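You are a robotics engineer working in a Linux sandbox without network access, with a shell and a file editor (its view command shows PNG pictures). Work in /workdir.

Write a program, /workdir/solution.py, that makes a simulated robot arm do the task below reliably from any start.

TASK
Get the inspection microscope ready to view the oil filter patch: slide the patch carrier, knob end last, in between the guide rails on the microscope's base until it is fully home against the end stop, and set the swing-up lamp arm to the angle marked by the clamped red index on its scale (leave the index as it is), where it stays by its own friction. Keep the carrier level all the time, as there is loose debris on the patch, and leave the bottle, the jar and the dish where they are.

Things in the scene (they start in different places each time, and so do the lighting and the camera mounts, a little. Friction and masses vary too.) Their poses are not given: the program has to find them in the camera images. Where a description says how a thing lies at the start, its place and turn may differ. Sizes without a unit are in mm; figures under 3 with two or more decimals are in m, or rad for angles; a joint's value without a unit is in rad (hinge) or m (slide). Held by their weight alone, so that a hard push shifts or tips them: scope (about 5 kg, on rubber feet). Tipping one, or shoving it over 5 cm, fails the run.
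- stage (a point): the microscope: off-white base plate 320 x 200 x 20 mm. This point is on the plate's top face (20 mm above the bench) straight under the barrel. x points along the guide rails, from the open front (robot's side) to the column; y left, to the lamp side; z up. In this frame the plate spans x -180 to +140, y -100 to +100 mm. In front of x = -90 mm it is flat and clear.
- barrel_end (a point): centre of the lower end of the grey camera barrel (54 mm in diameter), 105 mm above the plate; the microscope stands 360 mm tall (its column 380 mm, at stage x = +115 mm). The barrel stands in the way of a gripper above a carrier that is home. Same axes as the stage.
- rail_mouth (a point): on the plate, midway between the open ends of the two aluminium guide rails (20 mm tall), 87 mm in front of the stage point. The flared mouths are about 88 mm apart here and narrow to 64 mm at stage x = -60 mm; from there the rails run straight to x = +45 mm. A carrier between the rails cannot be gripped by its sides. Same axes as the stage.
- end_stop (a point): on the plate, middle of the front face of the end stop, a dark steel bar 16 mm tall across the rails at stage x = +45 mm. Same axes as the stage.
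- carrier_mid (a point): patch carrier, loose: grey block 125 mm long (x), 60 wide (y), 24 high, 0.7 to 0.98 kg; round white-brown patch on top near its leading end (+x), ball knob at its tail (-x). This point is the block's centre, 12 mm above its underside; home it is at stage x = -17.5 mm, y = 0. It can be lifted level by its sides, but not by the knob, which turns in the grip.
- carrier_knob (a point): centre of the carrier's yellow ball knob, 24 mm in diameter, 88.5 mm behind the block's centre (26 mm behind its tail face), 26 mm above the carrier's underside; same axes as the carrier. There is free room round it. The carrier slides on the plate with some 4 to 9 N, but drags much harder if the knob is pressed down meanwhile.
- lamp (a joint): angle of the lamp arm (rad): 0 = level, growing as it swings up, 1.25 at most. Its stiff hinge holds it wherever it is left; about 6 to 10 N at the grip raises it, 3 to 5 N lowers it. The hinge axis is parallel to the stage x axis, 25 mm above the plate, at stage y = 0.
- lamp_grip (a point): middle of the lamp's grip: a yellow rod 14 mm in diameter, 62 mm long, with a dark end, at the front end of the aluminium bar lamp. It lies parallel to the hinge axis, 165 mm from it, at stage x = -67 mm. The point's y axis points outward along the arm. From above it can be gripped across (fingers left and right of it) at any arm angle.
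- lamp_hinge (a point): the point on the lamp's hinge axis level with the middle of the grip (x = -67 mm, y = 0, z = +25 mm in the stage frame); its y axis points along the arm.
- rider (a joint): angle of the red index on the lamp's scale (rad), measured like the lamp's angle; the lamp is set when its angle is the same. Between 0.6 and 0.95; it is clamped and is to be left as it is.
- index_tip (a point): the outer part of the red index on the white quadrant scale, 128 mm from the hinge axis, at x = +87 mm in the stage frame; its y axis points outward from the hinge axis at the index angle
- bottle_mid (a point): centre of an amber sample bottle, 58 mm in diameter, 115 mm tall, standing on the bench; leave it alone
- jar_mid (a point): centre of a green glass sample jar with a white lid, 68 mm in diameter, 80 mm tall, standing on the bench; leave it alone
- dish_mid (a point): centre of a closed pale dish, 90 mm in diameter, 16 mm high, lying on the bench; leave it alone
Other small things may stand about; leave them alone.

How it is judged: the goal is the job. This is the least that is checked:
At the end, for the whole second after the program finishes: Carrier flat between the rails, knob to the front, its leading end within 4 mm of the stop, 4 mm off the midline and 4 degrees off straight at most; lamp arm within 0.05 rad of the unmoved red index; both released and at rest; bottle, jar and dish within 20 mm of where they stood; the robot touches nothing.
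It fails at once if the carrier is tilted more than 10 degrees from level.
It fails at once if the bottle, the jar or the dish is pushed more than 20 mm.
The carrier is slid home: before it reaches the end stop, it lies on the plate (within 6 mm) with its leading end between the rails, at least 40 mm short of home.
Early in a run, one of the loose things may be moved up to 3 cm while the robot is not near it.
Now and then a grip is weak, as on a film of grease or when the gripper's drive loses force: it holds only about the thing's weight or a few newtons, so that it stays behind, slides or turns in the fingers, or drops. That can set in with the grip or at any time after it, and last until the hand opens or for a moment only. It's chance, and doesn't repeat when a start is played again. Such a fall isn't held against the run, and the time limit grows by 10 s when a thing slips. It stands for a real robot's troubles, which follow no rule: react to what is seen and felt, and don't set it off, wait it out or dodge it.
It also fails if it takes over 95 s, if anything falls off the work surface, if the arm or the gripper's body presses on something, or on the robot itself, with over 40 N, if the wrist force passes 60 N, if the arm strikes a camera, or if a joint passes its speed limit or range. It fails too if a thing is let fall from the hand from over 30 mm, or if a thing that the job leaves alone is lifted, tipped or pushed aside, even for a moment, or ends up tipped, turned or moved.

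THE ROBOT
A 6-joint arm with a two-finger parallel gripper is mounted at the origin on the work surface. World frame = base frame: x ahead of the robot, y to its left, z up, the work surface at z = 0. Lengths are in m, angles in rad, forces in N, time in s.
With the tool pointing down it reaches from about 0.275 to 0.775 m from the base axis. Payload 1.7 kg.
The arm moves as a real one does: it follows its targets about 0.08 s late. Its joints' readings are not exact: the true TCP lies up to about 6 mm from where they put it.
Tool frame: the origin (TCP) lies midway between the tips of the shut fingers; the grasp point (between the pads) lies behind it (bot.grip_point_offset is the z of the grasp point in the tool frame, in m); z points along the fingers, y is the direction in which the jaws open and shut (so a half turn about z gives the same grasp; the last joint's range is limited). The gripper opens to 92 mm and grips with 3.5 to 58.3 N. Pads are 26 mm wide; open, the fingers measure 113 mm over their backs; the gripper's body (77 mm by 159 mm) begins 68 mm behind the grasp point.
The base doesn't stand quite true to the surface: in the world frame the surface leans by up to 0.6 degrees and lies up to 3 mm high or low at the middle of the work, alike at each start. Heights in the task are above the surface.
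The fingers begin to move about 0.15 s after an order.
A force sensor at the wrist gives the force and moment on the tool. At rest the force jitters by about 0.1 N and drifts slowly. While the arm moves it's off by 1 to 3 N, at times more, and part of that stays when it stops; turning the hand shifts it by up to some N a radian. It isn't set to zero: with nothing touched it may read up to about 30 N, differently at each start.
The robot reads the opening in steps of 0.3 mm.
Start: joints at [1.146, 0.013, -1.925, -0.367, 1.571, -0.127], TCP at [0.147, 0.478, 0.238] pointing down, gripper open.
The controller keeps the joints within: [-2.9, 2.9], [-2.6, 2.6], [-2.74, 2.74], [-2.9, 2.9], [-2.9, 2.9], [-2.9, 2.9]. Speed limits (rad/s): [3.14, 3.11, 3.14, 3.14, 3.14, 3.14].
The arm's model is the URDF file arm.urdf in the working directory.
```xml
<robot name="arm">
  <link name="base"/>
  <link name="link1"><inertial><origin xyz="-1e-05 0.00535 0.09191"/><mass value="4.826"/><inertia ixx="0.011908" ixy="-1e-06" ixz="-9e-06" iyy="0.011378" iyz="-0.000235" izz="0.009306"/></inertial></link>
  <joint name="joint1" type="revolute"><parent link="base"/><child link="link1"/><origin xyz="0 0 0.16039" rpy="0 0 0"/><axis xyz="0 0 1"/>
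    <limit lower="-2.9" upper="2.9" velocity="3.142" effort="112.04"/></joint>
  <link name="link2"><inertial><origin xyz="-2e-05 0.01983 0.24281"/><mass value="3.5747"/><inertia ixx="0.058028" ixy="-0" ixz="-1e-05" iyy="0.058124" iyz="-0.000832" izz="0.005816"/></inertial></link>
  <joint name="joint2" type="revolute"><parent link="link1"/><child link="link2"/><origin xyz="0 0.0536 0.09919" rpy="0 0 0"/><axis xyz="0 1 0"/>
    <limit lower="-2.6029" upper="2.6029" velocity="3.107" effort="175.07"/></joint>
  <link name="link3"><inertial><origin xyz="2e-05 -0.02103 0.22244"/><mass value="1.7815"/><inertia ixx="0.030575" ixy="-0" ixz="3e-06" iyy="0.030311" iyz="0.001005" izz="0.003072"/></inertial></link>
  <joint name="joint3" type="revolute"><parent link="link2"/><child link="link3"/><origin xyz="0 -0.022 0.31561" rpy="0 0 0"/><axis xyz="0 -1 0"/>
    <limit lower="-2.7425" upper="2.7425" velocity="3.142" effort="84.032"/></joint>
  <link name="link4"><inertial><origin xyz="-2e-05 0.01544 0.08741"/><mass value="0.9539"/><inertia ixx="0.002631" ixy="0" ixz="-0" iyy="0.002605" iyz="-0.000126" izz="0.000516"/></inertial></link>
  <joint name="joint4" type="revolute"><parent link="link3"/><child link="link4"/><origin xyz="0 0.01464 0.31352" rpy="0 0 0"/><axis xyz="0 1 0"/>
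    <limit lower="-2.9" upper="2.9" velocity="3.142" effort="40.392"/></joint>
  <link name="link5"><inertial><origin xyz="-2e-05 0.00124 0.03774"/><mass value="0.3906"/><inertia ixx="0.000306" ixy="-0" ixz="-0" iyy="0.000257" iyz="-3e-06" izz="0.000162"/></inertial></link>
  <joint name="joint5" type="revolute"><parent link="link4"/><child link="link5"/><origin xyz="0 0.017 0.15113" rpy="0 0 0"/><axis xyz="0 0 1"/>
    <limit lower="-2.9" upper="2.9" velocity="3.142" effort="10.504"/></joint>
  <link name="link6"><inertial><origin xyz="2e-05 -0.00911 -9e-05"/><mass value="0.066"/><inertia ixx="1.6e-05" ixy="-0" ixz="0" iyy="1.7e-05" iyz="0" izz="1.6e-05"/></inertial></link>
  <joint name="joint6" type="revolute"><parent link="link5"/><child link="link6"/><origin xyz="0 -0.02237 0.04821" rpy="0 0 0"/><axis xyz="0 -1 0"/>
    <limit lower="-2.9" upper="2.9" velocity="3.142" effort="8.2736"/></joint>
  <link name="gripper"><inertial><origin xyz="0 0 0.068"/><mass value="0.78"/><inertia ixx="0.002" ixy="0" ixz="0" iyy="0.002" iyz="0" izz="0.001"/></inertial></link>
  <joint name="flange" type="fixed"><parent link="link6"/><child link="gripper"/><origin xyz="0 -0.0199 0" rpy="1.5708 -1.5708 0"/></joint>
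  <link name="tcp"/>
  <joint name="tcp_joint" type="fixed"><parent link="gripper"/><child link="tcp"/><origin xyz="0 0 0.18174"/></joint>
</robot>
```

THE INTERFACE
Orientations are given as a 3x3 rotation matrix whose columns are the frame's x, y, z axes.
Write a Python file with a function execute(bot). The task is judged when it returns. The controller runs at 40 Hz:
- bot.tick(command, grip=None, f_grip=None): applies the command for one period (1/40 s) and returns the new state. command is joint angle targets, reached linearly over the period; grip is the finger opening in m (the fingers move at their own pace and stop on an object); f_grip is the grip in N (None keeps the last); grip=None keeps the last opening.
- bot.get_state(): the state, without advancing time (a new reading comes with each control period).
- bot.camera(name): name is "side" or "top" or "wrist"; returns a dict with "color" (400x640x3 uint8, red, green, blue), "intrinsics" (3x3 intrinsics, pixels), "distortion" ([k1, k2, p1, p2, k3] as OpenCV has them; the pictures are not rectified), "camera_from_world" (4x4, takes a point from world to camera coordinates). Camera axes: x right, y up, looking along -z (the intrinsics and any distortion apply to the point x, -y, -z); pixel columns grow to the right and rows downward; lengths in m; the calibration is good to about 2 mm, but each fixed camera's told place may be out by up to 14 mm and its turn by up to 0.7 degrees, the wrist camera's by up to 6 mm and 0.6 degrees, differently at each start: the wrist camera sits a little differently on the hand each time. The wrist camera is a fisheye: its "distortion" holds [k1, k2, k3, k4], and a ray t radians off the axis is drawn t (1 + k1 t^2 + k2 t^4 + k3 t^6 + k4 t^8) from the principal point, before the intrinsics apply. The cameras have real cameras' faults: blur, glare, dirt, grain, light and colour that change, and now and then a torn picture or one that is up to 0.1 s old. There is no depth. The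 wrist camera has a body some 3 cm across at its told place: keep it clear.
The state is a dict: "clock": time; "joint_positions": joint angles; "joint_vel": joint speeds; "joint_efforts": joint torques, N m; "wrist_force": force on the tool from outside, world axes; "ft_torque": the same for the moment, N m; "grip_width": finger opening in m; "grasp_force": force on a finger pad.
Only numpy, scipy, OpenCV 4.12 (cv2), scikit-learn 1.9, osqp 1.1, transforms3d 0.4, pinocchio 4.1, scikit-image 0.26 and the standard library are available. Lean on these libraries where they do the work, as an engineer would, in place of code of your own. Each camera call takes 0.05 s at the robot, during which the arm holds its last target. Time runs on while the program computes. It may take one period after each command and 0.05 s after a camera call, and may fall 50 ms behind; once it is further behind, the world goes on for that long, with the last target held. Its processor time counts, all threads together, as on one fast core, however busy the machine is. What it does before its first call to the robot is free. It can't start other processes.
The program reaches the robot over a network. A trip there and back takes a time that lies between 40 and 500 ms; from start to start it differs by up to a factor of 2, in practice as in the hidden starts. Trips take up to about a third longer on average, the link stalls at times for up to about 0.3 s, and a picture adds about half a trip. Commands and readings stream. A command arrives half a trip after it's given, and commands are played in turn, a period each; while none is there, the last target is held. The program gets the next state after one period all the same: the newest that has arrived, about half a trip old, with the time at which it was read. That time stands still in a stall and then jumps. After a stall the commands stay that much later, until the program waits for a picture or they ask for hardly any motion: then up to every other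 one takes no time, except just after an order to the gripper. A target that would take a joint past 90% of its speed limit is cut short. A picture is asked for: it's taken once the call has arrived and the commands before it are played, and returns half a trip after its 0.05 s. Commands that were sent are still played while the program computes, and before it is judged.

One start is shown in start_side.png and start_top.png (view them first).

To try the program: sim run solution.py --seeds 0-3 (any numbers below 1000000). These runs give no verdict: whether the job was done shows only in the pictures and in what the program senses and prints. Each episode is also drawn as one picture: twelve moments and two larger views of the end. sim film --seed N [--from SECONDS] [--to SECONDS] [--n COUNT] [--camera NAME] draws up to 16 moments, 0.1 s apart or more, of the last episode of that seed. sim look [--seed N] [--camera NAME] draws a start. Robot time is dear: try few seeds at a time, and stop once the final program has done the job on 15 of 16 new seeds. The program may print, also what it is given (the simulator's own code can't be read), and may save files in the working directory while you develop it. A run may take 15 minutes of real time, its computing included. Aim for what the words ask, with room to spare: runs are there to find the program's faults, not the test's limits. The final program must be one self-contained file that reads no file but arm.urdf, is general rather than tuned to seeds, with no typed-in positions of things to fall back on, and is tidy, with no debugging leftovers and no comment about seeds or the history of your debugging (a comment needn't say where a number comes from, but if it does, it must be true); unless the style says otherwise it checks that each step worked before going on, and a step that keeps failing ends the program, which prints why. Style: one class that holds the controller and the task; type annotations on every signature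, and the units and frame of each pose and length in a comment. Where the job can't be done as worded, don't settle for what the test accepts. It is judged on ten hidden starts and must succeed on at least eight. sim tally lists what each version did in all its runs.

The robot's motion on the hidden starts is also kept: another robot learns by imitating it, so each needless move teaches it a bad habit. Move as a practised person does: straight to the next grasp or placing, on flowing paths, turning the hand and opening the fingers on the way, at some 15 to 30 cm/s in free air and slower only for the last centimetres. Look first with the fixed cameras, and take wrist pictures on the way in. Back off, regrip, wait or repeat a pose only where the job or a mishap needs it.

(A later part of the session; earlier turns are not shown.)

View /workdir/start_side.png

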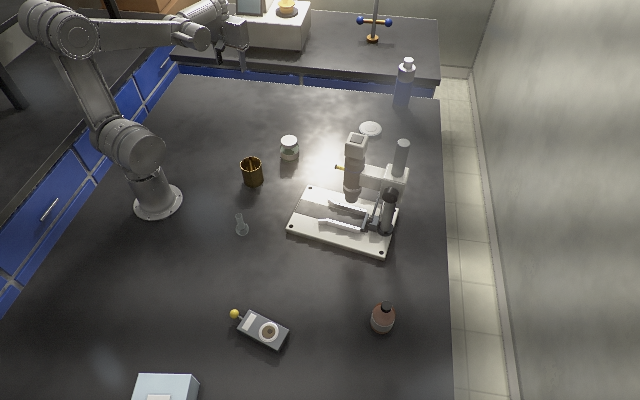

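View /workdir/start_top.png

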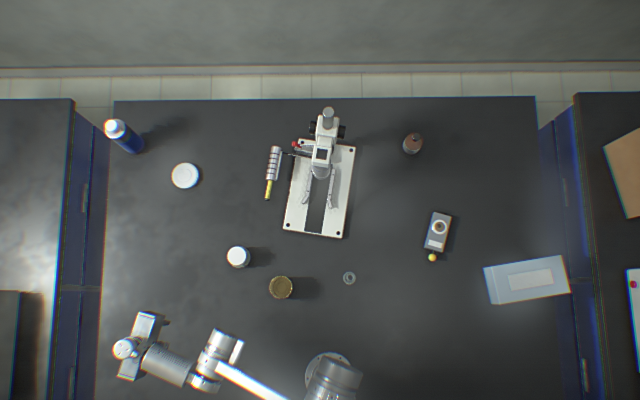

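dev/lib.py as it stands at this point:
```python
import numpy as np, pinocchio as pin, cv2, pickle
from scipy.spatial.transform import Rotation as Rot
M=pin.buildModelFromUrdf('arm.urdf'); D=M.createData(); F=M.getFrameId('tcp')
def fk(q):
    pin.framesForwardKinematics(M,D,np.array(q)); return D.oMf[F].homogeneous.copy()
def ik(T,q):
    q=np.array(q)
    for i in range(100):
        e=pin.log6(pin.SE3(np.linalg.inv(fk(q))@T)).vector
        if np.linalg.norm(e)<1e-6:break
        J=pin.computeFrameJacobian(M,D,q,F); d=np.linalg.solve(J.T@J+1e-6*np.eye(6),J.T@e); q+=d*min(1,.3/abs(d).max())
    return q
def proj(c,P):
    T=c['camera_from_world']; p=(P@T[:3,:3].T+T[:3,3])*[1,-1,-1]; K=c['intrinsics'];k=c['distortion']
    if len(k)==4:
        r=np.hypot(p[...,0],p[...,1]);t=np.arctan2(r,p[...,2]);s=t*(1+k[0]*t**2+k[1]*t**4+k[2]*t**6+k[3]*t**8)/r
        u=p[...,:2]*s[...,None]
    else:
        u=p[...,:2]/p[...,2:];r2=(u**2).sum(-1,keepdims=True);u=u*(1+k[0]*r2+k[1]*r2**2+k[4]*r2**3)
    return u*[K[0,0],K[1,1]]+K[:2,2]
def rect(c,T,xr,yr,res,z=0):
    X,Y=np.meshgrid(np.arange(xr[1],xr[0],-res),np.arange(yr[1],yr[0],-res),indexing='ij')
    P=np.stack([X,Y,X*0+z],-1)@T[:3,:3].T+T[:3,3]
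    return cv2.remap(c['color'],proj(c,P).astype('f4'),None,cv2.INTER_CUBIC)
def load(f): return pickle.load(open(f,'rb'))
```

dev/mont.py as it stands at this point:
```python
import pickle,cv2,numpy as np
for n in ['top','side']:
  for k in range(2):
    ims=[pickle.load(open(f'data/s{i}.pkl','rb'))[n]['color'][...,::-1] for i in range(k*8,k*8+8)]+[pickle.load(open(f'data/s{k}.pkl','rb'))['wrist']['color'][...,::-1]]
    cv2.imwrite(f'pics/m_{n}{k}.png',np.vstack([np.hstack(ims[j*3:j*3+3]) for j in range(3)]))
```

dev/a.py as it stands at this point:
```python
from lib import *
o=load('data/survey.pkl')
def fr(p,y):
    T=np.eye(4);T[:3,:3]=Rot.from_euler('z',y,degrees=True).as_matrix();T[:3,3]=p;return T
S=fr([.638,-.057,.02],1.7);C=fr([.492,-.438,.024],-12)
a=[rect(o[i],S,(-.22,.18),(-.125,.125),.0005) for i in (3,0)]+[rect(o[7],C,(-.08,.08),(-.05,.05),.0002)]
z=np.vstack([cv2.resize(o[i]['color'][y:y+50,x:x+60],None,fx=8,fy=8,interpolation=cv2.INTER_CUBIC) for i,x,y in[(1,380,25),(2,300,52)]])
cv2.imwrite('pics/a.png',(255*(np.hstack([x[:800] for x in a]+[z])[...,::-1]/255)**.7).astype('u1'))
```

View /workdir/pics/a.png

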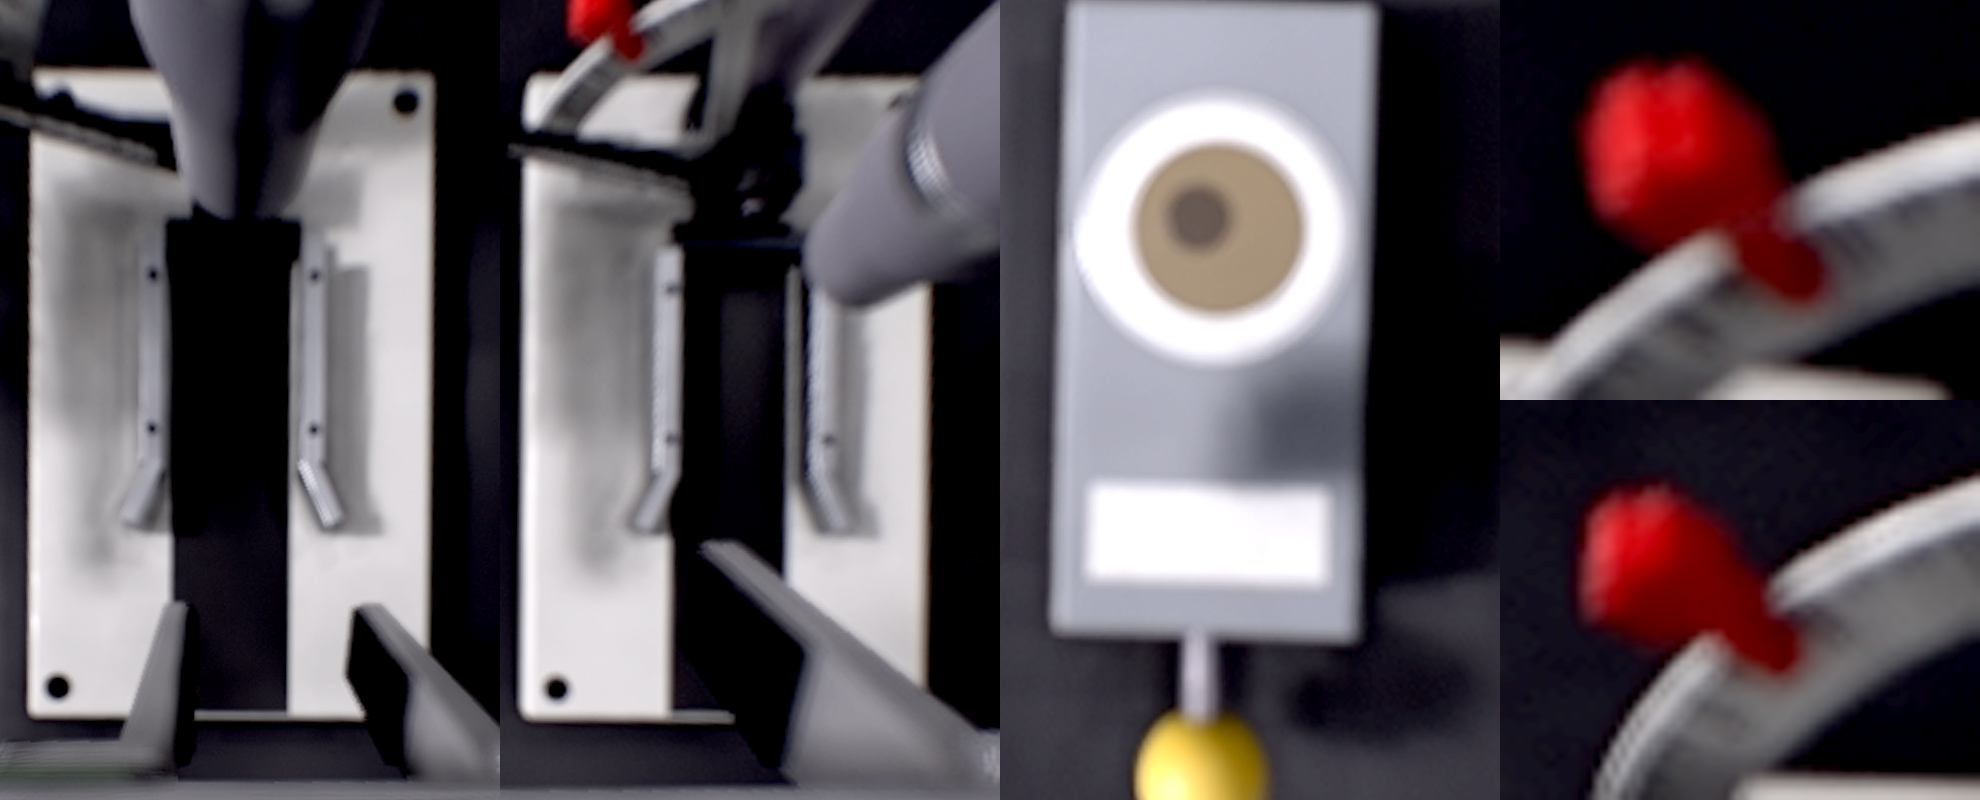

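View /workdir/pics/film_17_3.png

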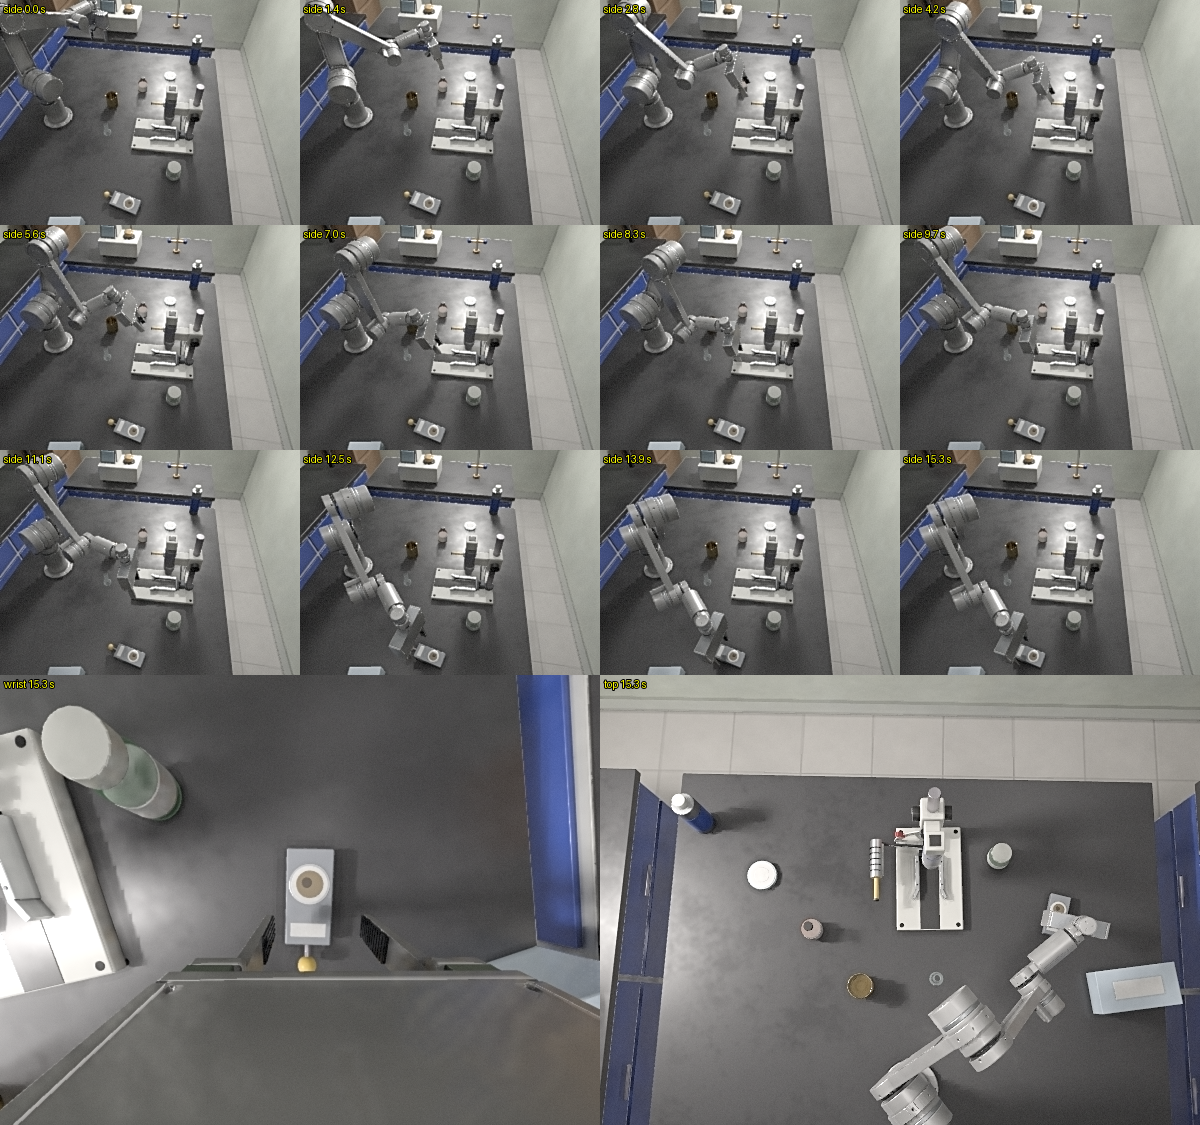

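```bash
cd /workdir; cat > dev/p1.py <<'E'
"""Set the microscope's lamp arm to its index, then slide the patch carrier home.

Units: m, rad, s, N, unless a comment says px. A pose is a 4x4 matrix, in the world frame
(the robot's base) unless a comment names another. The other frames:
  stage:   origin on the plate under the barrel, x along the rails, y to the lamp, z up
  carrier: origin at the middle of the block's underside, x to its leading end, z up
  tool:    origin between the fingertips, z along the fingers, y across the jaws
"""
from typing import Any, Callable, Optional, Sequence

import cv2
import numpy as np
import pinocchio as pin
from scipy import fft, ndimage
from scipy.interpolate import BSpline
from scipy.optimize import least_squares
from scipy.spatial.transform import Rotation, Slerp

Array = np.ndarray
Picture = dict[str, Any]  # as bot.camera returns it; "hidden" marks the pixels the hand covers

# Microscope (m, stage frame; rad)
PLATE_HEIGHT = 0.020  # top face above the bench
PLATE_X = (-0.180, 0.140)
PLATE_HALF_WIDTH = 0.100
HINGE_Z = 0.025
LAMP_RADIUS = 0.165  # hinge axis to the grip rod
LAMP_MAX = 1.25
ROD_DIAMETER = 0.014
INDEX_X, INDEX_RADIUS = 0.087, 0.128
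INDEX_RANGE = (0.60, 0.95)
HOME_X = -0.0175  # the carrier's origin when it is against the end stop

# Carrier (m, carrier frame)
HALF_LENGTH, HALF_WIDTH, CARRIER_HEIGHT = 0.0625, 0.030, 0.024
KNOB = np.array([-0.0885, 0.0, 0.026])
KNOB_DIAMETER = 0.024


# ---------------------------------------------------------------- geometry

def level_pose(position: Sequence[float], yaw: float = 0.0) -> Array:
    """Pose at `position` (m), turned by `yaw` (rad) about z, in the frame of `position`."""
    pose = np.eye(4)
    pose[:2, :2] = [[np.cos(yaw), -np.sin(yaw)], [np.sin(yaw), np.cos(yaw)]]
    pose[:3, 3] = position
    return pose


def yaw_of(pose: Array) -> float:
    """Heading (rad) of the pose's x axis in its parent frame."""
    return float(np.arctan2(pose[1, 0], pose[0, 0]))


def transform(pose: Array, points: Any) -> Array:
    """Points (m) given in the pose's own frame, expressed in its parent frame."""
    return np.asarray(points) @ pose[:3, :3].T + pose[:3, 3]


def on_arc(x: Any, radius: Any, angle: Any) -> Array:
    """Points (m, stage frame) at `x`, `radius` (m) from the lamp's hinge axis, at `angle` (rad)."""
    return np.stack(np.broadcast_arrays(x, radius * np.cos(angle),
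                                        HINGE_Z + radius * np.sin(angle)), axis=-1)


# ---------------------------------------------------------------- edge models
# One row per edge sample, in the thing's own frame: point (m), unit normal towards the brighter
# side, and 1 for a rim (the outline of a top face) or 0 for a marking.

def line_edges(start: Sequence[float], end: Sequence[float], z: float, count: int,
               rim: bool = False) -> Array:
    """Edge from `start` to `end` (xy, m) at height `z` (m), brighter on its left."""
    along = np.subtract(end, start)
    normal = np.array([-along[1], along[0]]) / np.linalg.norm(along)
    return np.array([[*(start + along * (i + 0.5) / count), z, *normal, 0.0, rim]
                     for i in range(count)])


def box_edges(x: Sequence[float], half_width: float, z: float, spacing: float,
              rim: bool = False) -> Array:
    """Outline of a bright rectangle spanning `x`, centred on y = 0, at height `z` (all m)."""
    corners = np.array([[x[0], -half_width], [x[1], -half_width],
                        [x[1], half_width], [x[0], half_width]])
    return np.vstack([line_edges(a, b, z, round(np.linalg.norm(b - a) / spacing), rim)
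                      for a, b in zip(corners, np.roll(corners, -1, axis=0))])


def disc_edges(centre: Sequence[float], radius: float, count: int, bright: bool) -> Array:
    """Outline of a level disc, bright or dark, with `centre` and `radius` in m."""
    angles = np.linspace(0, 2 * np.pi, count, endpoint=False)
    outward = np.c_[np.cos(angles), np.sin(angles), np.zeros(count)]
    return np.c_[centre + radius * outward, -outward if bright else outward, np.zeros(count)]


PLATE_EDGES = np.vstack([  # outline, dark stripe between the rails, corner screws
    box_edges(PLATE_X, PLATE_HALF_WIDTH, 0.0, 0.010, rim=True),
    line_edges((-0.174, 0.029), (-0.090, 0.029), 0.0, 14),
    line_edges((-0.090, -0.029), (-0.174, -0.029), 0.0, 14),
    *[disc_edges((x, y, 0.001), 0.006, 8, False)
      for x, y in ((-0.166, 0.086), (-0.166, -0.086), (0.126, -0.086))]])
CARRIER_EDGES = np.vstack([  # outline, white ring, brown patch, label
    box_edges((-HALF_LENGTH, HALF_LENGTH), HALF_WIDTH, CARRIER_HEIGHT, 0.007, rim=True),
    disc_edges((0.0175, 0.0, 0.025), 0.0265, 32, True),
    disc_edges((0.0175, 0.0, 0.025), 0.0170, 24, False),
    box_edges((-0.052, -0.033), 0.0235, CARRIER_HEIGHT, 0.005)])


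# ---------------------------------------------------------------- vision

def project(picture: Picture, points: Array) -> Array:
    """Pixels (column, row) at which points (m, world frame) are drawn."""
    local = transform(picture["camera_from_world"], points) * (1, -1, -1)
    matrix, distortion = picture["intrinsics"], np.asarray(picture["distortion"], float)
    if len(distortion) == 4:
        off_axis = np.hypot(local[..., 0], local[..., 1]) + 1e-12
        angle = np.arctan2(off_axis, local[..., 2])
        scale = angle * np.polyval([*distortion[::-1], 1], angle ** 2) / off_axis
        flat = local[..., :2] * scale[..., None]
    else:  # the fixed cameras only give first estimates: radial terms suffice
        flat = local[..., :2] / local[..., 2:]
        flat *= np.polyval([*distortion[[4, 1, 0]], 1], (flat ** 2).sum(-1, keepdims=True))
    return flat * np.diag(matrix)[:2] + matrix[:2, 2]


def sample(image: Array, pixels: Array) -> Array:
    """Interpolated values of `image` at a 2-D array of pixels (column, row)."""
    return cv2.remap(image, pixels.astype(np.float32), None, cv2.INTER_LINEAR,
                     borderMode=cv2.BORDER_REPLICATE)


def brightness(picture: Picture) -> Array:
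    """Lightly smoothed grey picture."""
    grey = cv2.cvtColor(picture["color"].astype(np.float32), cv2.COLOR_RGB2GRAY)
    return cv2.GaussianBlur(grey, (0, 0), 0.7)


def edge_field(picture: Picture, centre: Sequence[float], size: Sequence[float],
               cell: float) -> tuple[Array, Array]:
    """Edge directions (complex, length up to 1) on a level grid, and the grid (m, world frame).

    The grid lies about `centre` (m, world frame), `size` (m) in x and y, in steps of `cell` (m).
    """
    counts = [fft.next_fast_len(round(length / cell)) for length in size]
    x, y = np.meshgrid(*[(np.arange(n) - n // 2) * cell for n in counts], indexing="ij")
    grid = np.stack([x, y, np.zeros_like(x)], axis=-1) + centre
    pixels = project(picture, grid)
    grey = sample(brightness(picture), pixels)
    slope = cv2.Sobel(grey, -1, 0, 1) + 1j * cv2.Sobel(grey, -1, 1, 0)
    floor = 15.0 + 2.0 * float(np.median(np.abs(slope)))
    field = slope / np.hypot(np.abs(slope), floor)
    return field * (sample(picture["hidden"], pixels) == 0), grid


def match_scores(spectrum: Array, edges: Array, yaw: float, cell: float) -> Array:
    """Agreement (up to 1) of a model turned by `yaw` (rad) with an edge field, at every cell (m)."""
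    turn = np.exp(1j * yaw)
    points = (edges[:, 0] + 1j * edges[:, 1]) * turn / cell
    template = np.zeros_like(spectrum)
    np.add.at(template, (np.rint(points.real).astype(int), np.rint(points.imag).astype(int)),
              (edges[:, 3] + 1j * edges[:, 4]) * turn / len(edges))
    return fft.ifft2(spectrum * fft.fft2(template).conj()).real


def search(picture: Picture, edges: Array, centre: Sequence[float], size: Sequence[float],
           yaws: Array, cell: float = 0.003) -> tuple[Array, float]:
    """Best level pose (world frame) of a model and its score, over the grid of `edge_field`."""
    height = np.array([0.0, 0.0, edges[:, 2].mean()])
    field, grid = edge_field(picture, centre + height, size, cell)
    spectrum = fft.fft2(field)
    best, best_score = np.eye(4), -1.0
    for yaw in yaws:
        scores = match_scores(spectrum, edges, yaw, cell)
        peak = np.unravel_index(scores.argmax(), scores.shape)
        if scores[peak] > best_score:
            best, best_score = level_pose(grid[peak] - height, yaw), float(scores[peak])
    return best, best_score


def trace_edges(picture: Picture, grey: Array, edges: Array, pose: Array,
                reach: float) -> tuple[Array, Array, Array, Array]:
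    """Look up to `reach` (px) either side of each visible edge of a model at `pose` (world frame).

    Returns the edges looked for, the pixels found, the normals there, and which were distinct.
    """
    eye = np.linalg.inv(picture["camera_from_world"] @ pose)[:3, 3]  # m, the model's frame
    sight = eye - edges[:, :3]
    side_shows = (edges[:, 3:6] * sight).sum(1) < -0.01 * np.linalg.norm(sight, axis=1)
    edges = edges[~(side_shows & (edges[:, 6] > 0))]  # a rim merges with a visible side face
    pixels = project(picture, transform(pose, edges[:, :3]))
    along = np.cross(edges[:, 3:6], (0, 0, 1e-4))
    tangents = project(picture, transform(pose, edges[:, :3] + along)) - pixels
    normals = tangents[:, ::-1] * (1, -1) / np.linalg.norm(tangents, axis=1, keepdims=True)
    steps = np.arange(-reach - 1, reach + 1.01, 0.25)  # px
    rays = pixels[:, None] + steps[:, None] * normals[:, None]
    visible = ~sample(picture["hidden"], rays).any(axis=1)
    slopes = 4 * ndimage.gaussian_filter1d(sample(grey, rays), 2.5, axis=1, order=1, mode="nearest")
    peaks = (slopes * np.exp(-0.5 * (steps / (1.5 * reach)) ** 2)).argmax(axis=1)
    rows = np.arange(len(edges))
    distinct = (slopes[rows, peaks] > 2.5) & (np.abs(steps[peaks]) < reach)
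    return edges[visible], rays[rows, peaks][visible], normals[visible], distinct[visible]


def refine(picture: Picture, edges: Array, pose: Array) -> tuple[Array, float]:
    """Fit a nearly level model to a wrist picture, starting at `pose` (world frame).

    Returns the pose and the share of its visible edges that lie within a pixel of the fit.
    """
    def pose_of(p: Array) -> Array:
        fitted = level_pose(p[:3])
        fitted[:3, :3] = pin.rpy.rpyToMatrix(*p[3:6])
        return fitted

    def misses(p: Array) -> Array:
        return ((project(picture, transform(pose_of(p), points)) - found) * normals).sum(1) - p[6]

    def residuals(p: Array) -> Array:
        return np.r_[misses(p) * weights, (p - start) / spread]

    # x, y, z (m), roll, pitch, yaw (rad), and how far bright areas bleed into dark ones (px)
    start = np.array([*pose[:3, 3], 0.0, 0.0, yaw_of(pose), 0.0])
    spread = np.array([0.05, 0.05, 0.008, 0.008, 0.008, 0.3, 0.5])
    params, grey = start, brightness(picture)
    for reach in (6.0, 3.0, 2.5):
        seen, found, normals, distinct = trace_edges(picture, grey, edges, pose_of(params), reach)
        if distinct.sum() < 25:
            return pose, 0.0
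        points, found, normals = seen[distinct, :3], found[distinct], normals[distinct]
        for tolerance in (reach / 2, reach / 5):  # px
            weights = 1.5 / np.hypot(1, misses(params) / tolerance)
            params = least_squares(residuals, params, x_scale=spread, method="lm", xtol=1e-4).x
    return pose_of(params), float((np.abs(misses(params)) < 1.0).sum() / len(seen))
E
cat > dev/a.py <<'E'
from lib import load
from p1 import *
import time
np.set_printoptions(precision=4,suppress=True,linewidth=200)
for i in range(16):
    d=load(f'data/s{i}.pkl')
    for n in['top','side']:
        c=d[n];c['hidden']=np.zeros((400,640),'u1');t=time.process_time()
        S,s=search(c,PLATE_EDGES,(.55,0,.02),(.8,1.3),np.radians(np.arange(-45,46,3)),.004)
        C,s2=search(c,CARRIER_EDGES,(.5,0,0),(.72,1.44),np.radians(np.arange(-90,91,7.5)))
        print(i,n,S[:2,3],round(np.degrees(yaw_of(S))),'%.2f'%s,C[:2,3],round(np.degrees(yaw_of(C))),'%.2f  t %.2f'%(s2,time.process_time()-t),end=' ')
        if n=='top':
            f,g=edge_field(c,(.5,0,.08),(.72,1.2),.003);sp=fft.fft2(f)
            sc=np.max([match_scores(sp,disc_edges((0,0,0),r,48,True),0,.003) for r in np.arange(.018,.05,.003)],0)
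            pk=(sc==ndimage.maximum_filter(sc,15))&(sc>.45)
            print(' '.join('(%.2f %.2f %.2f)'%(*p[:2],v) for p,v in zip(g[pk],sc[pk])),end='')
        print()
o=load('data/survey.pkl')
for i,c in enumerate(o):
    h=np.ones((400,640),'u1');h[2:300,2:-2]=0;c['hidden']=h;t=time.process_time()
    T,s=refine(c,PLATE_EDGES,level_pose([.640,-.047,.02],.025)) if i<6 else refine(c,CARRIER_EDGES,search(c,CARRIER_EDGES,(.492,-.438,0),(.26,.26),-.2+np.radians(np.arange(-15,16,3)),.002)[0])
    print(T[:3,3],np.degrees(pin.rpy.matrixToRpy(T[:3,:3])),s,time.process_time()-t)
E
OMP_NUM_THREADS=1 python dev/a.py
```

```text
0 top [ 0.674 -0.032] -12 0.92 [ 0.551 -0.297] 15 0.97  t 0.08 (0.16 0.36 0.69) (0.16 0.52 0.63) (0.20 0.58 0.60) (0.24 -0.52 0.59) (0.30 -0.59 0.51) (0.30 0.16 0.93) (0.32 -0.06 0.98) (0.33 -0.51 0.65) (0.42 0.36 0.99) (0.46 -0.31 0.69) (0.51 -0.07 0.65) (0.52 -0.29 0.78) (0.52 -0.00 0.56) (0.53 0.06 0.64) (0.54 0.02 0.53) (0.55 -0.28 0.98) (0.56 0.05 0.62) (0.60 -0.10 0.61) (0.63 0.15 0.47) (0.66 -0.11 0.59) (0.66 0.04 0.60) (0.69 0.13 0.71) (0.70 -0.02 0.53) (0.70 0.41 1.00) (0.72 0.03 0.72) (0.73 -0.11 0.67) (0.73 -0.05 0.64) (0.75 -0.20 0.52) (0.76 -0.13 0.72) (0.76 -0.29 0.82) (0.76 -0.04 0.59) (0.76 0.11 0.82) (0.78 0.04 0.77) (0.84 -0.08 0.71) (0.85 0.59 0.48)
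0 side [ 0.662 -0.036] -12 0.84 [ 0.539 -0.3  ] 15 0.96  t 0.07 
1 top [0.662 0.092] 12 0.87 [ 0.44  -0.378] 0 0.95  t 0.07 (0.15 0.37 0.64) (0.18 -0.60 0.46) (0.20 0.58 0.64) (0.24 -0.58 0.54) (0.24 -0.51 0.59) (0.28 0.17 0.90) (0.28 -0.57 0.57) (0.30 -0.04 0.98) (0.30 -0.50 0.55) (0.33 -0.57 0.51) (0.36 0.35 0.94) (0.41 -0.37 0.78) (0.45 -0.36 0.98) (0.50 0.13 0.72) (0.51 -0.02 0.68) (0.56 0.20 0.53) (0.57 0.15 0.62) (0.59 0.20 0.51) (0.61 0.01 0.61) (0.61 0.45 1.00) (0.61 0.15 0.59) (0.62 0.24 0.66) (0.65 -0.24 0.99) (0.67 0.15 0.62) (0.67 0.25 0.57) (0.68 0.09 0.50) (0.69 0.16 0.71) (0.70 0.26 0.65) (0.71 0.03 0.52) (0.72 0.11 0.55) (0.73 0.15 0.70) (0.74 0.18 0.69) (0.76 0.04 0.63) (0.76 0.10 0.58) (0.79 0.11 0.61) (0.83 0.14 0.68) (0.84 0.09 0.66) (0.85 0.37 0.54)
1 side [0.682 0.052] 9 0.83 [ 0.455 -0.411] 0 0.95  t 0.06 
2 top [0.642 0.064] -9 0.92 [ 0.542 -0.384] -30 0.94  t 0.06 (0.16 0.35 0.79) (0.20 0.58 0.54) (0.25 -0.52 0.59) (0.30 0.16 0.90) (0.33 -0.06 0.94) (0.34 -0.51 0.59) (0.41 0.37 0.99) (0.48 0.02 0.64) (0.50 0.15 0.66) (0.52 -0.36 0.77) (0.55 -0.38 0.92) (0.57 -0.01 0.60) (0.59 0.23 0.46) (0.60 -0.01 0.59) (0.60 0.13 0.67) (0.64 -0.02 0.59) (0.66 0.23 0.68) (0.67 0.11 0.65) (0.70 0.06 0.60) (0.70 -0.03 0.68) (0.71 0.47 0.99) (0.72 0.07 0.59) (0.73 0.21 0.77) (0.74 -0.26 0.72) (0.74 0.00 0.50) (0.75 0.12 0.73) (0.76 0.06 0.72) (0.80 0.03 0.67) (0.81 0.07 0.64) (0.83 0.04 0.51) (0.86 0.34 0.47)
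2 side [0.642 0.068] -9 0.79 [ 0.542 -0.378] -30 0.97  t 0.07 
3 top [ 0.638 -0.056] 3 0.89 [ 0.494 -0.438] -15 0.97  t 0.06 (0.15 0.34 0.60) (0.18 0.56 0.77) (0.24 -0.54 0.60) (0.27 -0.57 0.53) (0.28 0.60 0.46) (0.29 0.14 0.91) (0.31 -0.58 0.47) (0.31 -0.08 0.97) (0.33 -0.53 0.57) (0.34 -0.59 0.54) (0.40 -0.41 0.58) (0.44 -0.40 0.77) (0.45 0.29 0.97) (0.48 0.01 0.68) (0.49 -0.12 0.67) (0.50 -0.43 0.98) (0.52 -0.02 0.52) (0.56 0.02 0.61) (0.57 -0.14 0.59) (0.60 0.44 0.99) (0.61 -0.14 0.60) (0.63 0.10 0.65) (0.64 -0.14 0.58) (0.66 -0.04 0.75) (0.67 0.10 0.66) (0.67 -0.19 0.47) (0.69 0.03 0.59) (0.69 -0.27 0.98) (0.70 0.10 0.78) (0.71 -0.13 0.70) (0.72 -0.07 0.67) (0.73 0.03 0.70) (0.74 0.00 0.77) (0.76 -0.06 0.72) (0.80 -0.08 0.64) (0.80 -0.04 0.60) (0.83 -0.06 0.64) (0.84 -0.03 0.76)
3 side [ 0.646 -0.048] 3 0.71 [ 0.497 -0.423] -15 0.97  t 0.06 
4 top [0.658 0.1  ] -9 0.83 [ 0.47  -0.399] -15 0.97  t 0.06 (0.15 0.36 0.61) (0.19 0.57 0.53) (0.23 -0.51 0.56) (0.28 -0.58 0.63) (0.28 0.16 0.96) (0.30 -0.06 0.98) (0.31 -0.50 0.63) (0.32 -0.57 0.52) (0.38 -0.36 0.52) (0.42 -0.37 0.78) (0.42 0.36 0.88) (0.47 0.04 0.61) (0.48 -0.39 0.98) (0.51 0.06 0.62) (0.52 0.18 0.66) (0.60 0.02 0.63) (0.64 0.14 0.63) (0.67 0.09 0.65) (0.67 0.26 0.78) (0.68 0.13 0.63) (0.69 -0.28 0.99) (0.70 0.44 1.00) (0.70 0.02 0.74) (0.72 0.10 0.63) (0.72 0.13 0.64) (0.72 0.25 0.74) (0.73 0.01 0.73) (0.75 0.11 0.79) (0.75 0.24 0.85) (0.77 0.16 0.79) (0.78 0.10 0.71) (0.81 0.07 0.73) (0.83 0.11 0.73) (0.86 0.36 0.47)
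4 side [0.662 0.092] -9 0.75 [ 0.482 -0.411] -15 0.95  t 0.06 
5 top [0.682 0.052] -6 0.88 [ 0.497 -0.327] -30 0.96  t 0.06 (0.15 0.35 0.71) (0.20 0.57 0.69) (0.25 -0.53 0.55) (0.29 -0.59 0.49) (0.29 0.15 0.93) (0.31 -0.06 0.98) (0.32 -0.51 0.54) (0.33 -0.58 0.47) (0.41 0.35 1.00) (0.44 -0.30 0.77) (0.50 -0.32 0.98) (0.52 0.00 0.69) (0.53 0.13 0.67) (0.53 -0.06 0.49) (0.57 0.00 0.51) (0.61 0.41 0.99) (0.62 -0.08 0.55) (0.62 0.21 0.54) (0.63 0.12 0.57) (0.64 -0.02 0.60) (0.65 0.05 0.52) (0.67 0.48 0.55) (0.68 0.12 0.67) (0.69 0.21 0.67) (0.69 0.03 0.52) (0.70 -0.02 0.70) (0.70 0.11 0.64) (0.71 -0.25 0.85) (0.71 0.52 0.52) (0.72 0.21 0.58) (0.73 0.18 0.52) (0.73 0.40 0.48) (0.74 0.04 0.54) (0.76 0.21 0.70) (0.77 -0.03 0.80) (0.77 0.06 0.72) (0.78 0.11 0.64) (0.81 0.05 0.74) (0.85 0.34 0.50)
5 side [0.678 0.06 ] -3 0.78 [ 0.5   -0.327] -23 0.96  t 0.06 
6 top [0.662 0.06 ] -3 0.87 [ 0.533 -0.345] -15 0.93  t 0.07 (0.15 0.50 0.46) (0.18 0.57 0.70) (0.24 -0.53 0.55) (0.28 0.14 0.91) (0.31 -0.07 0.94) (0.33 -0.52 0.56) (0.44 0.31 0.98) (0.50 -0.33 0.75) (0.51 0.00 0.60) (0.51 0.13 0.61) (0.53 0.00 0.62) (0.54 0.13 0.55) (0.54 -0.34 0.95) (0.58 0.13 0.49) (0.59 0.43 0.99) (0.61 -0.01 0.58) (0.62 0.13 0.56) (0.65 0.22 0.64) (0.65 -0.02 0.55) (0.68 0.22 0.63) (0.69 0.07 0.61) (0.69 0.13 0.52) (0.70 -0.29 0.87) (0.72 0.06 0.65) (0.73 0.22 0.75) (0.75 -0.01 0.67) (0.76 0.13 0.67) (0.82 0.04 0.66)
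6 side [0.674 0.076] -3 0.87 [ 0.539 -0.327] -15 0.94  t 0.06 
7 top [0.682 0.072] -6 0.87 [ 0.533 -0.306] 23 0.96  t 0.06 (0.15 0.51 0.64) (0.15 0.35 0.65) (0.18 0.58 0.64) (0.19 0.47 0.46) (0.23 0.51 0.54) (0.25 -0.53 0.56) (0.28 -0.56 0.55) (0.29 0.15 0.94) (0.30 -0.59 0.55) (0.31 -0.07 0.99) (0.33 -0.51 0.62) (0.35 -0.60 0.50) (0.35 0.60 0.48) (0.41 0.30 0.99) (0.44 -0.32 0.62) (0.49 -0.30 0.76) (0.52 0.02 0.67) (0.53 0.15 0.65) (0.54 -0.29 0.98) (0.61 0.00 0.62) (0.61 0.20 0.48) (0.64 0.14 0.58) (0.65 -0.01 0.59) (0.67 0.42 1.00) (0.68 -0.28 0.99) (0.69 0.23 0.68) (0.71 0.14 0.67) (0.72 0.09 0.49) (0.74 0.00 0.72) (0.75 0.08 0.65) (0.76 0.23 0.79) (0.76 -0.08 0.50) (0.77 -0.01 0.74) (0.78 0.09 0.71) (0.79 0.14 0.77) (0.81 0.07 0.63)
7 side [0.674 0.08 ] -6 0.63 [ 0.521 -0.3  ] 23 0.96  t 0.06 
8 top [0.646 0.06 ] 6 0.90 [ 0.515 -0.366] -7 0.97  t 0.06 (0.15 0.34 0.64) (0.15 0.50 0.48) (0.19 0.56 0.75) (0.24 -0.53 0.59) (0.29 0.15 0.91) (0.31 -0.07 0.98) (0.32 -0.52 0.70) (0.33 -0.58 0.47) (0.42 -0.34 0.57) (0.42 0.30 0.98) (0.48 -0.35 0.75) (0.49 0.11 0.65) (0.50 -0.02 0.75) (0.52 -0.35 0.98) (0.59 -0.03 0.65) (0.59 0.12 0.61) (0.61 0.22 0.70) (0.62 0.44 1.00) (0.64 -0.02 0.61) (0.66 -0.29 0.99) (0.67 0.07 0.62) (0.67 0.13 0.70) (0.69 0.23 0.82) (0.72 0.07 0.62) (0.73 -0.01 0.70) (0.73 0.14 0.73) (0.77 0.08 0.69) (0.81 0.10 0.62) (0.81 0.05 0.60) (0.84 0.11 0.57) (0.86 0.34 0.48)
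8 side [0.642 0.048] 6 0.76 [ 0.512 -0.372] -7 0.97  t 0.07 
9 top [0.694 0.028] 6 0.88 [ 0.533 -0.264] 15 0.85  t 0.07 (0.17 0.35 0.59) (0.21 0.58 0.55) (0.25 -0.52 0.49) (0.30 0.16 0.90) (0.33 -0.06 0.93) (0.34 -0.50 0.51) (0.37 0.34 0.93) (0.44 -0.28 0.45) (0.50 -0.26 0.75) (0.53 0.08 0.61) (0.54 -0.25 0.81) (0.54 -0.05 0.60) (0.61 0.47 0.94) (0.63 0.09 0.47) (0.67 0.09 0.48) (0.67 0.19 0.63) (0.68 -0.05 0.46) (0.70 -0.27 0.79) (0.71 0.19 0.57) (0.71 0.10 0.60) (0.74 0.20 0.71) (0.76 0.03 0.47) (0.77 0.09 0.66) (0.78 0.11 0.64) (0.80 -0.04 0.55) (0.82 0.03 0.55) (0.86 0.28 0.46)
9 side [0.67  0.028] 6 0.73 [ 0.515 -0.264] 15 0.97  t 0.06 
10 top [ 0.654 -0.024] -9 0.86 [ 0.503 -0.405] 15 0.95  t 0.06 (0.15 0.36 0.47) (0.16 0.52 0.57) (0.18 0.58 0.60) (0.24 -0.51 0.54) (0.28 0.16 0.91) (0.29 -0.58 0.49) (0.31 -0.06 0.98) (0.32 -0.50 0.59) (0.41 0.39 0.91) (0.42 -0.42 0.59) (0.47 -0.40 0.76) (0.49 -0.06 0.67) (0.51 0.06 0.66) (0.51 -0.39 0.97) (0.53 0.06 0.61) (0.57 0.42 1.00) (0.58 -0.09 0.59) (0.61 0.11 0.46) (0.62 -0.10 0.59) (0.63 0.03 0.62) (0.67 0.13 0.74) (0.70 -0.04 0.61) (0.70 0.02 0.62) (0.71 -0.10 0.69) (0.72 -0.19 0.51) (0.72 -0.28 0.99) (0.73 -0.03 0.59) (0.74 -0.11 0.69) (0.74 0.12 0.81) (0.76 0.04 0.67) (0.77 0.01 0.61) (0.80 -0.12 0.52) (0.81 -0.07 0.67) (0.82 -0.02 0.60) (0.83 -0.05 0.54)
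10 side [ 0.65  -0.008] -9 0.85 [ 0.506 -0.396] 23 0.92  t 0.06 
11 top [0.634 0.02 ] -9 0.85 [ 0.482 -0.273] -23 0.90  t 0.07 (0.14 -0.01 0.46) (0.17 0.57 0.58) (0.22 -0.53 0.56) (0.27 0.15 0.92) (0.29 -0.07 0.97) (0.31 -0.51 0.50) (0.38 0.31 0.95) (0.39 -0.24 0.64) (0.45 -0.26 0.73) (0.47 -0.02 0.65) (0.49 0.11 0.60) (0.50 -0.27 0.86) (0.55 -0.29 0.45) (0.58 -0.05 0.48) (0.58 0.19 0.56) (0.59 0.09 0.51) (0.64 -0.05 0.47) (0.64 0.18 0.69) (0.66 0.07 0.58) (0.67 -0.13 0.45) (0.67 0.42 0.98) (0.69 -0.06 0.56) (0.69 0.01 0.57) (0.71 -0.07 0.59) (0.72 -0.33 0.98) (0.72 0.17 0.73) (0.74 0.07 0.67) (0.77 0.00 0.63) (0.77 0.57 0.48) (0.79 -0.02 0.62) (0.80 0.02 0.59) (0.82 -0.01 0.63) (0.83 -0.04 0.55)
11 side [0.654 0.024] -9 0.83 [ 0.503 -0.273] -23 0.95  t 0.06 
12 top [0.622 0.136] -6 0.87 [ 0.449 -0.336] -15 0.97  t 0.06 (0.14 0.14 0.48) (0.16 0.36 0.65) (0.21 0.57 0.65) (0.25 -0.52 0.53) (0.29 0.17 0.94) (0.29 -0.58 0.50) (0.31 -0.55 0.49) (0.31 -0.51 0.53) (0.31 -0.05 0.98) (0.36 -0.31 0.52) (0.42 -0.32 0.77) (0.45 0.38 0.99) (0.46 -0.33 0.98) (0.46 0.09 0.69) (0.48 0.21 0.73) (0.51 0.01 0.45) (0.54 0.14 0.46) (0.55 0.06 0.59) (0.59 0.14 0.57) (0.60 0.05 0.65) (0.60 0.18 0.69) (0.63 0.29 0.77) (0.64 0.12 0.59) (0.66 0.20 0.74) (0.66 -0.32 0.85) (0.68 0.29 0.67) (0.68 0.48 0.99) (0.70 0.20 0.55) (0.70 0.05 0.81) (0.71 0.28 0.78) (0.71 0.15 0.75) (0.72 0.20 0.69) (0.76 0.06 0.46) (0.79 0.15 0.70) (0.81 0.13 0.72) (0.81 0.10 0.76) (0.84 0.14 0.75) (0.86 0.34 0.52)
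12 side [0.606 0.128] -6 0.89 [ 0.44  -0.348] -15 0.97  t 0.06 
13 top [0.69  0.056] -6 0.91 [ 0.53  -0.354] -30 0.95  t 0.07 (0.16 0.36 0.77) (0.22 0.57 0.56) (0.26 -0.53 0.55) (0.30 0.16 0.83) (0.33 -0.52 0.52) (0.33 -0.06 0.90) (0.46 0.40 0.99) (0.48 -0.32 0.73) (0.53 0.01 0.62) (0.54 -0.35 0.93) (0.54 0.13 0.62) (0.60 -0.01 0.63) (0.67 -0.02 0.65) (0.68 0.41 0.99) (0.69 -0.31 0.80) (0.70 0.22 0.66) (0.72 -0.02 0.70) (0.72 0.12 0.68) (0.75 0.05 0.55) (0.77 0.21 0.76) (0.78 0.06 0.72) (0.78 0.11 0.62) (0.79 -0.04 0.80) (0.79 0.57 0.57) (0.81 0.06 0.66) (0.86 0.35 0.47)
13 side [0.662 0.048] -6 0.77 [ 0.503 -0.36 ] -30 0.98  t 0.06 
14 top [0.67  0.068] 9 0.94 [ 0.452 -0.291] 15 0.97  t 0.07 (0.14 0.09 0.45) (0.14 0.36 0.54) (0.19 0.58 0.56) (0.25 -0.53 0.48) (0.28 0.16 0.92) (0.30 -0.58 0.50) (0.31 -0.05 0.97) (0.32 -0.51 0.59) (0.34 -0.58 0.45) (0.36 -0.30 0.52) (0.42 -0.29 0.79) (0.42 0.37 0.88) (0.46 -0.27 0.98) (0.51 0.11 0.67) (0.53 -0.01 0.70) (0.58 0.20 0.48) (0.59 0.11 0.58) (0.62 0.43 1.00) (0.64 0.22 0.66) (0.65 -0.01 0.70) (0.65 0.13 0.73) (0.68 0.07 0.45) (0.69 -0.00 0.63) (0.70 -0.28 0.99) (0.70 0.15 0.81) (0.71 0.23 0.71) (0.74 0.14 0.62) (0.76 0.08 0.64) (0.78 0.01 0.80) (0.78 0.56 0.51) (0.79 0.09 0.71) (0.83 0.11 0.65) (0.86 0.36 0.53)
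14 side [0.67  0.044] 9 0.71 [ 0.455 -0.312] 15 0.96  t 0.06 
15 top [0.654 0.124] -9 0.87 [ 0.512 -0.414] 0 0.97  t 0.07 (0.16 0.35 0.61) (0.21 0.57 0.64) (0.24 -0.55 0.55) (0.28 0.16 0.91) (0.29 -0.59 0.46) (0.31 -0.06 0.97) (0.33 -0.53 0.54) (0.38 0.36 0.96) (0.48 -0.40 0.78) (0.49 0.08 0.70) (0.51 0.21 0.63) (0.52 -0.40 0.98) (0.58 0.33 0.47) (0.59 0.13 0.60) (0.60 -0.00 0.45) (0.60 0.19 0.54) (0.61 0.05 0.73) (0.61 0.40 1.00) (0.61 0.28 0.55) (0.64 0.32 0.49) (0.66 0.18 0.71) (0.67 0.05 0.63) (0.68 0.28 0.65) (0.69 0.18 0.56) (0.70 -0.25 0.99) (0.71 0.13 0.62) (0.71 0.19 0.67) (0.71 0.37 0.48) (0.72 0.24 0.61) (0.73 0.27 0.53) (0.73 0.03 0.82) (0.74 0.57 0.68) (0.75 0.13 0.80) (0.76 0.18 0.59) (0.77 0.22 0.48) (0.78 0.12 0.79) (0.78 0.43 0.51) (0.79 0.46 0.58) (0.79 0.33 0.45) (0.80 0.37 0.52) (0.82 0.14 0.70) (0.86 0.35 0.57)
15 side [0.654 0.112] -12 0.82 [ 0.509 -0.417] 0 0.97  t 0.06 
[ 0.6383 -0.0473  0.0194] [ 0.3281 -0.693   1.444 ] 0.693069306930693 0.014452415000000052
[ 0.6414 -0.049   0.0168] [ 0.2282 -0.0392  1.148 ] 0.75 0.01207064400000002
[ 0.6411 -0.0456  0.0172] [-0.2307 -0.2857  1.8018] 0.719626168224299 0.013643155000000018
[ 0.6398 -0.0473  0.0207] [ 0.5982 -0.2412  1.4152] 0.7941176470588235 0.012388705000000222
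[ 0.6405 -0.0483  0.0212] [ 0.6714 -0.3029  1.2886] 0.8210526315789474 0.01184247400000027
[ 0.6399 -0.0476  0.0209] [ 0.3224 -0.2209  1.2009] 0.907563025210084 0.012037268000000267
[ 0.5099 -0.4339  0.0033] [ -0.02     0.074  -13.7846] 0.8308823529411765 0.020222967000000036
[ 0.5099 -0.434   0.0036] [ -0.0053  -0.0653 -13.7825] 0.8602941176470589 0.01947177
```

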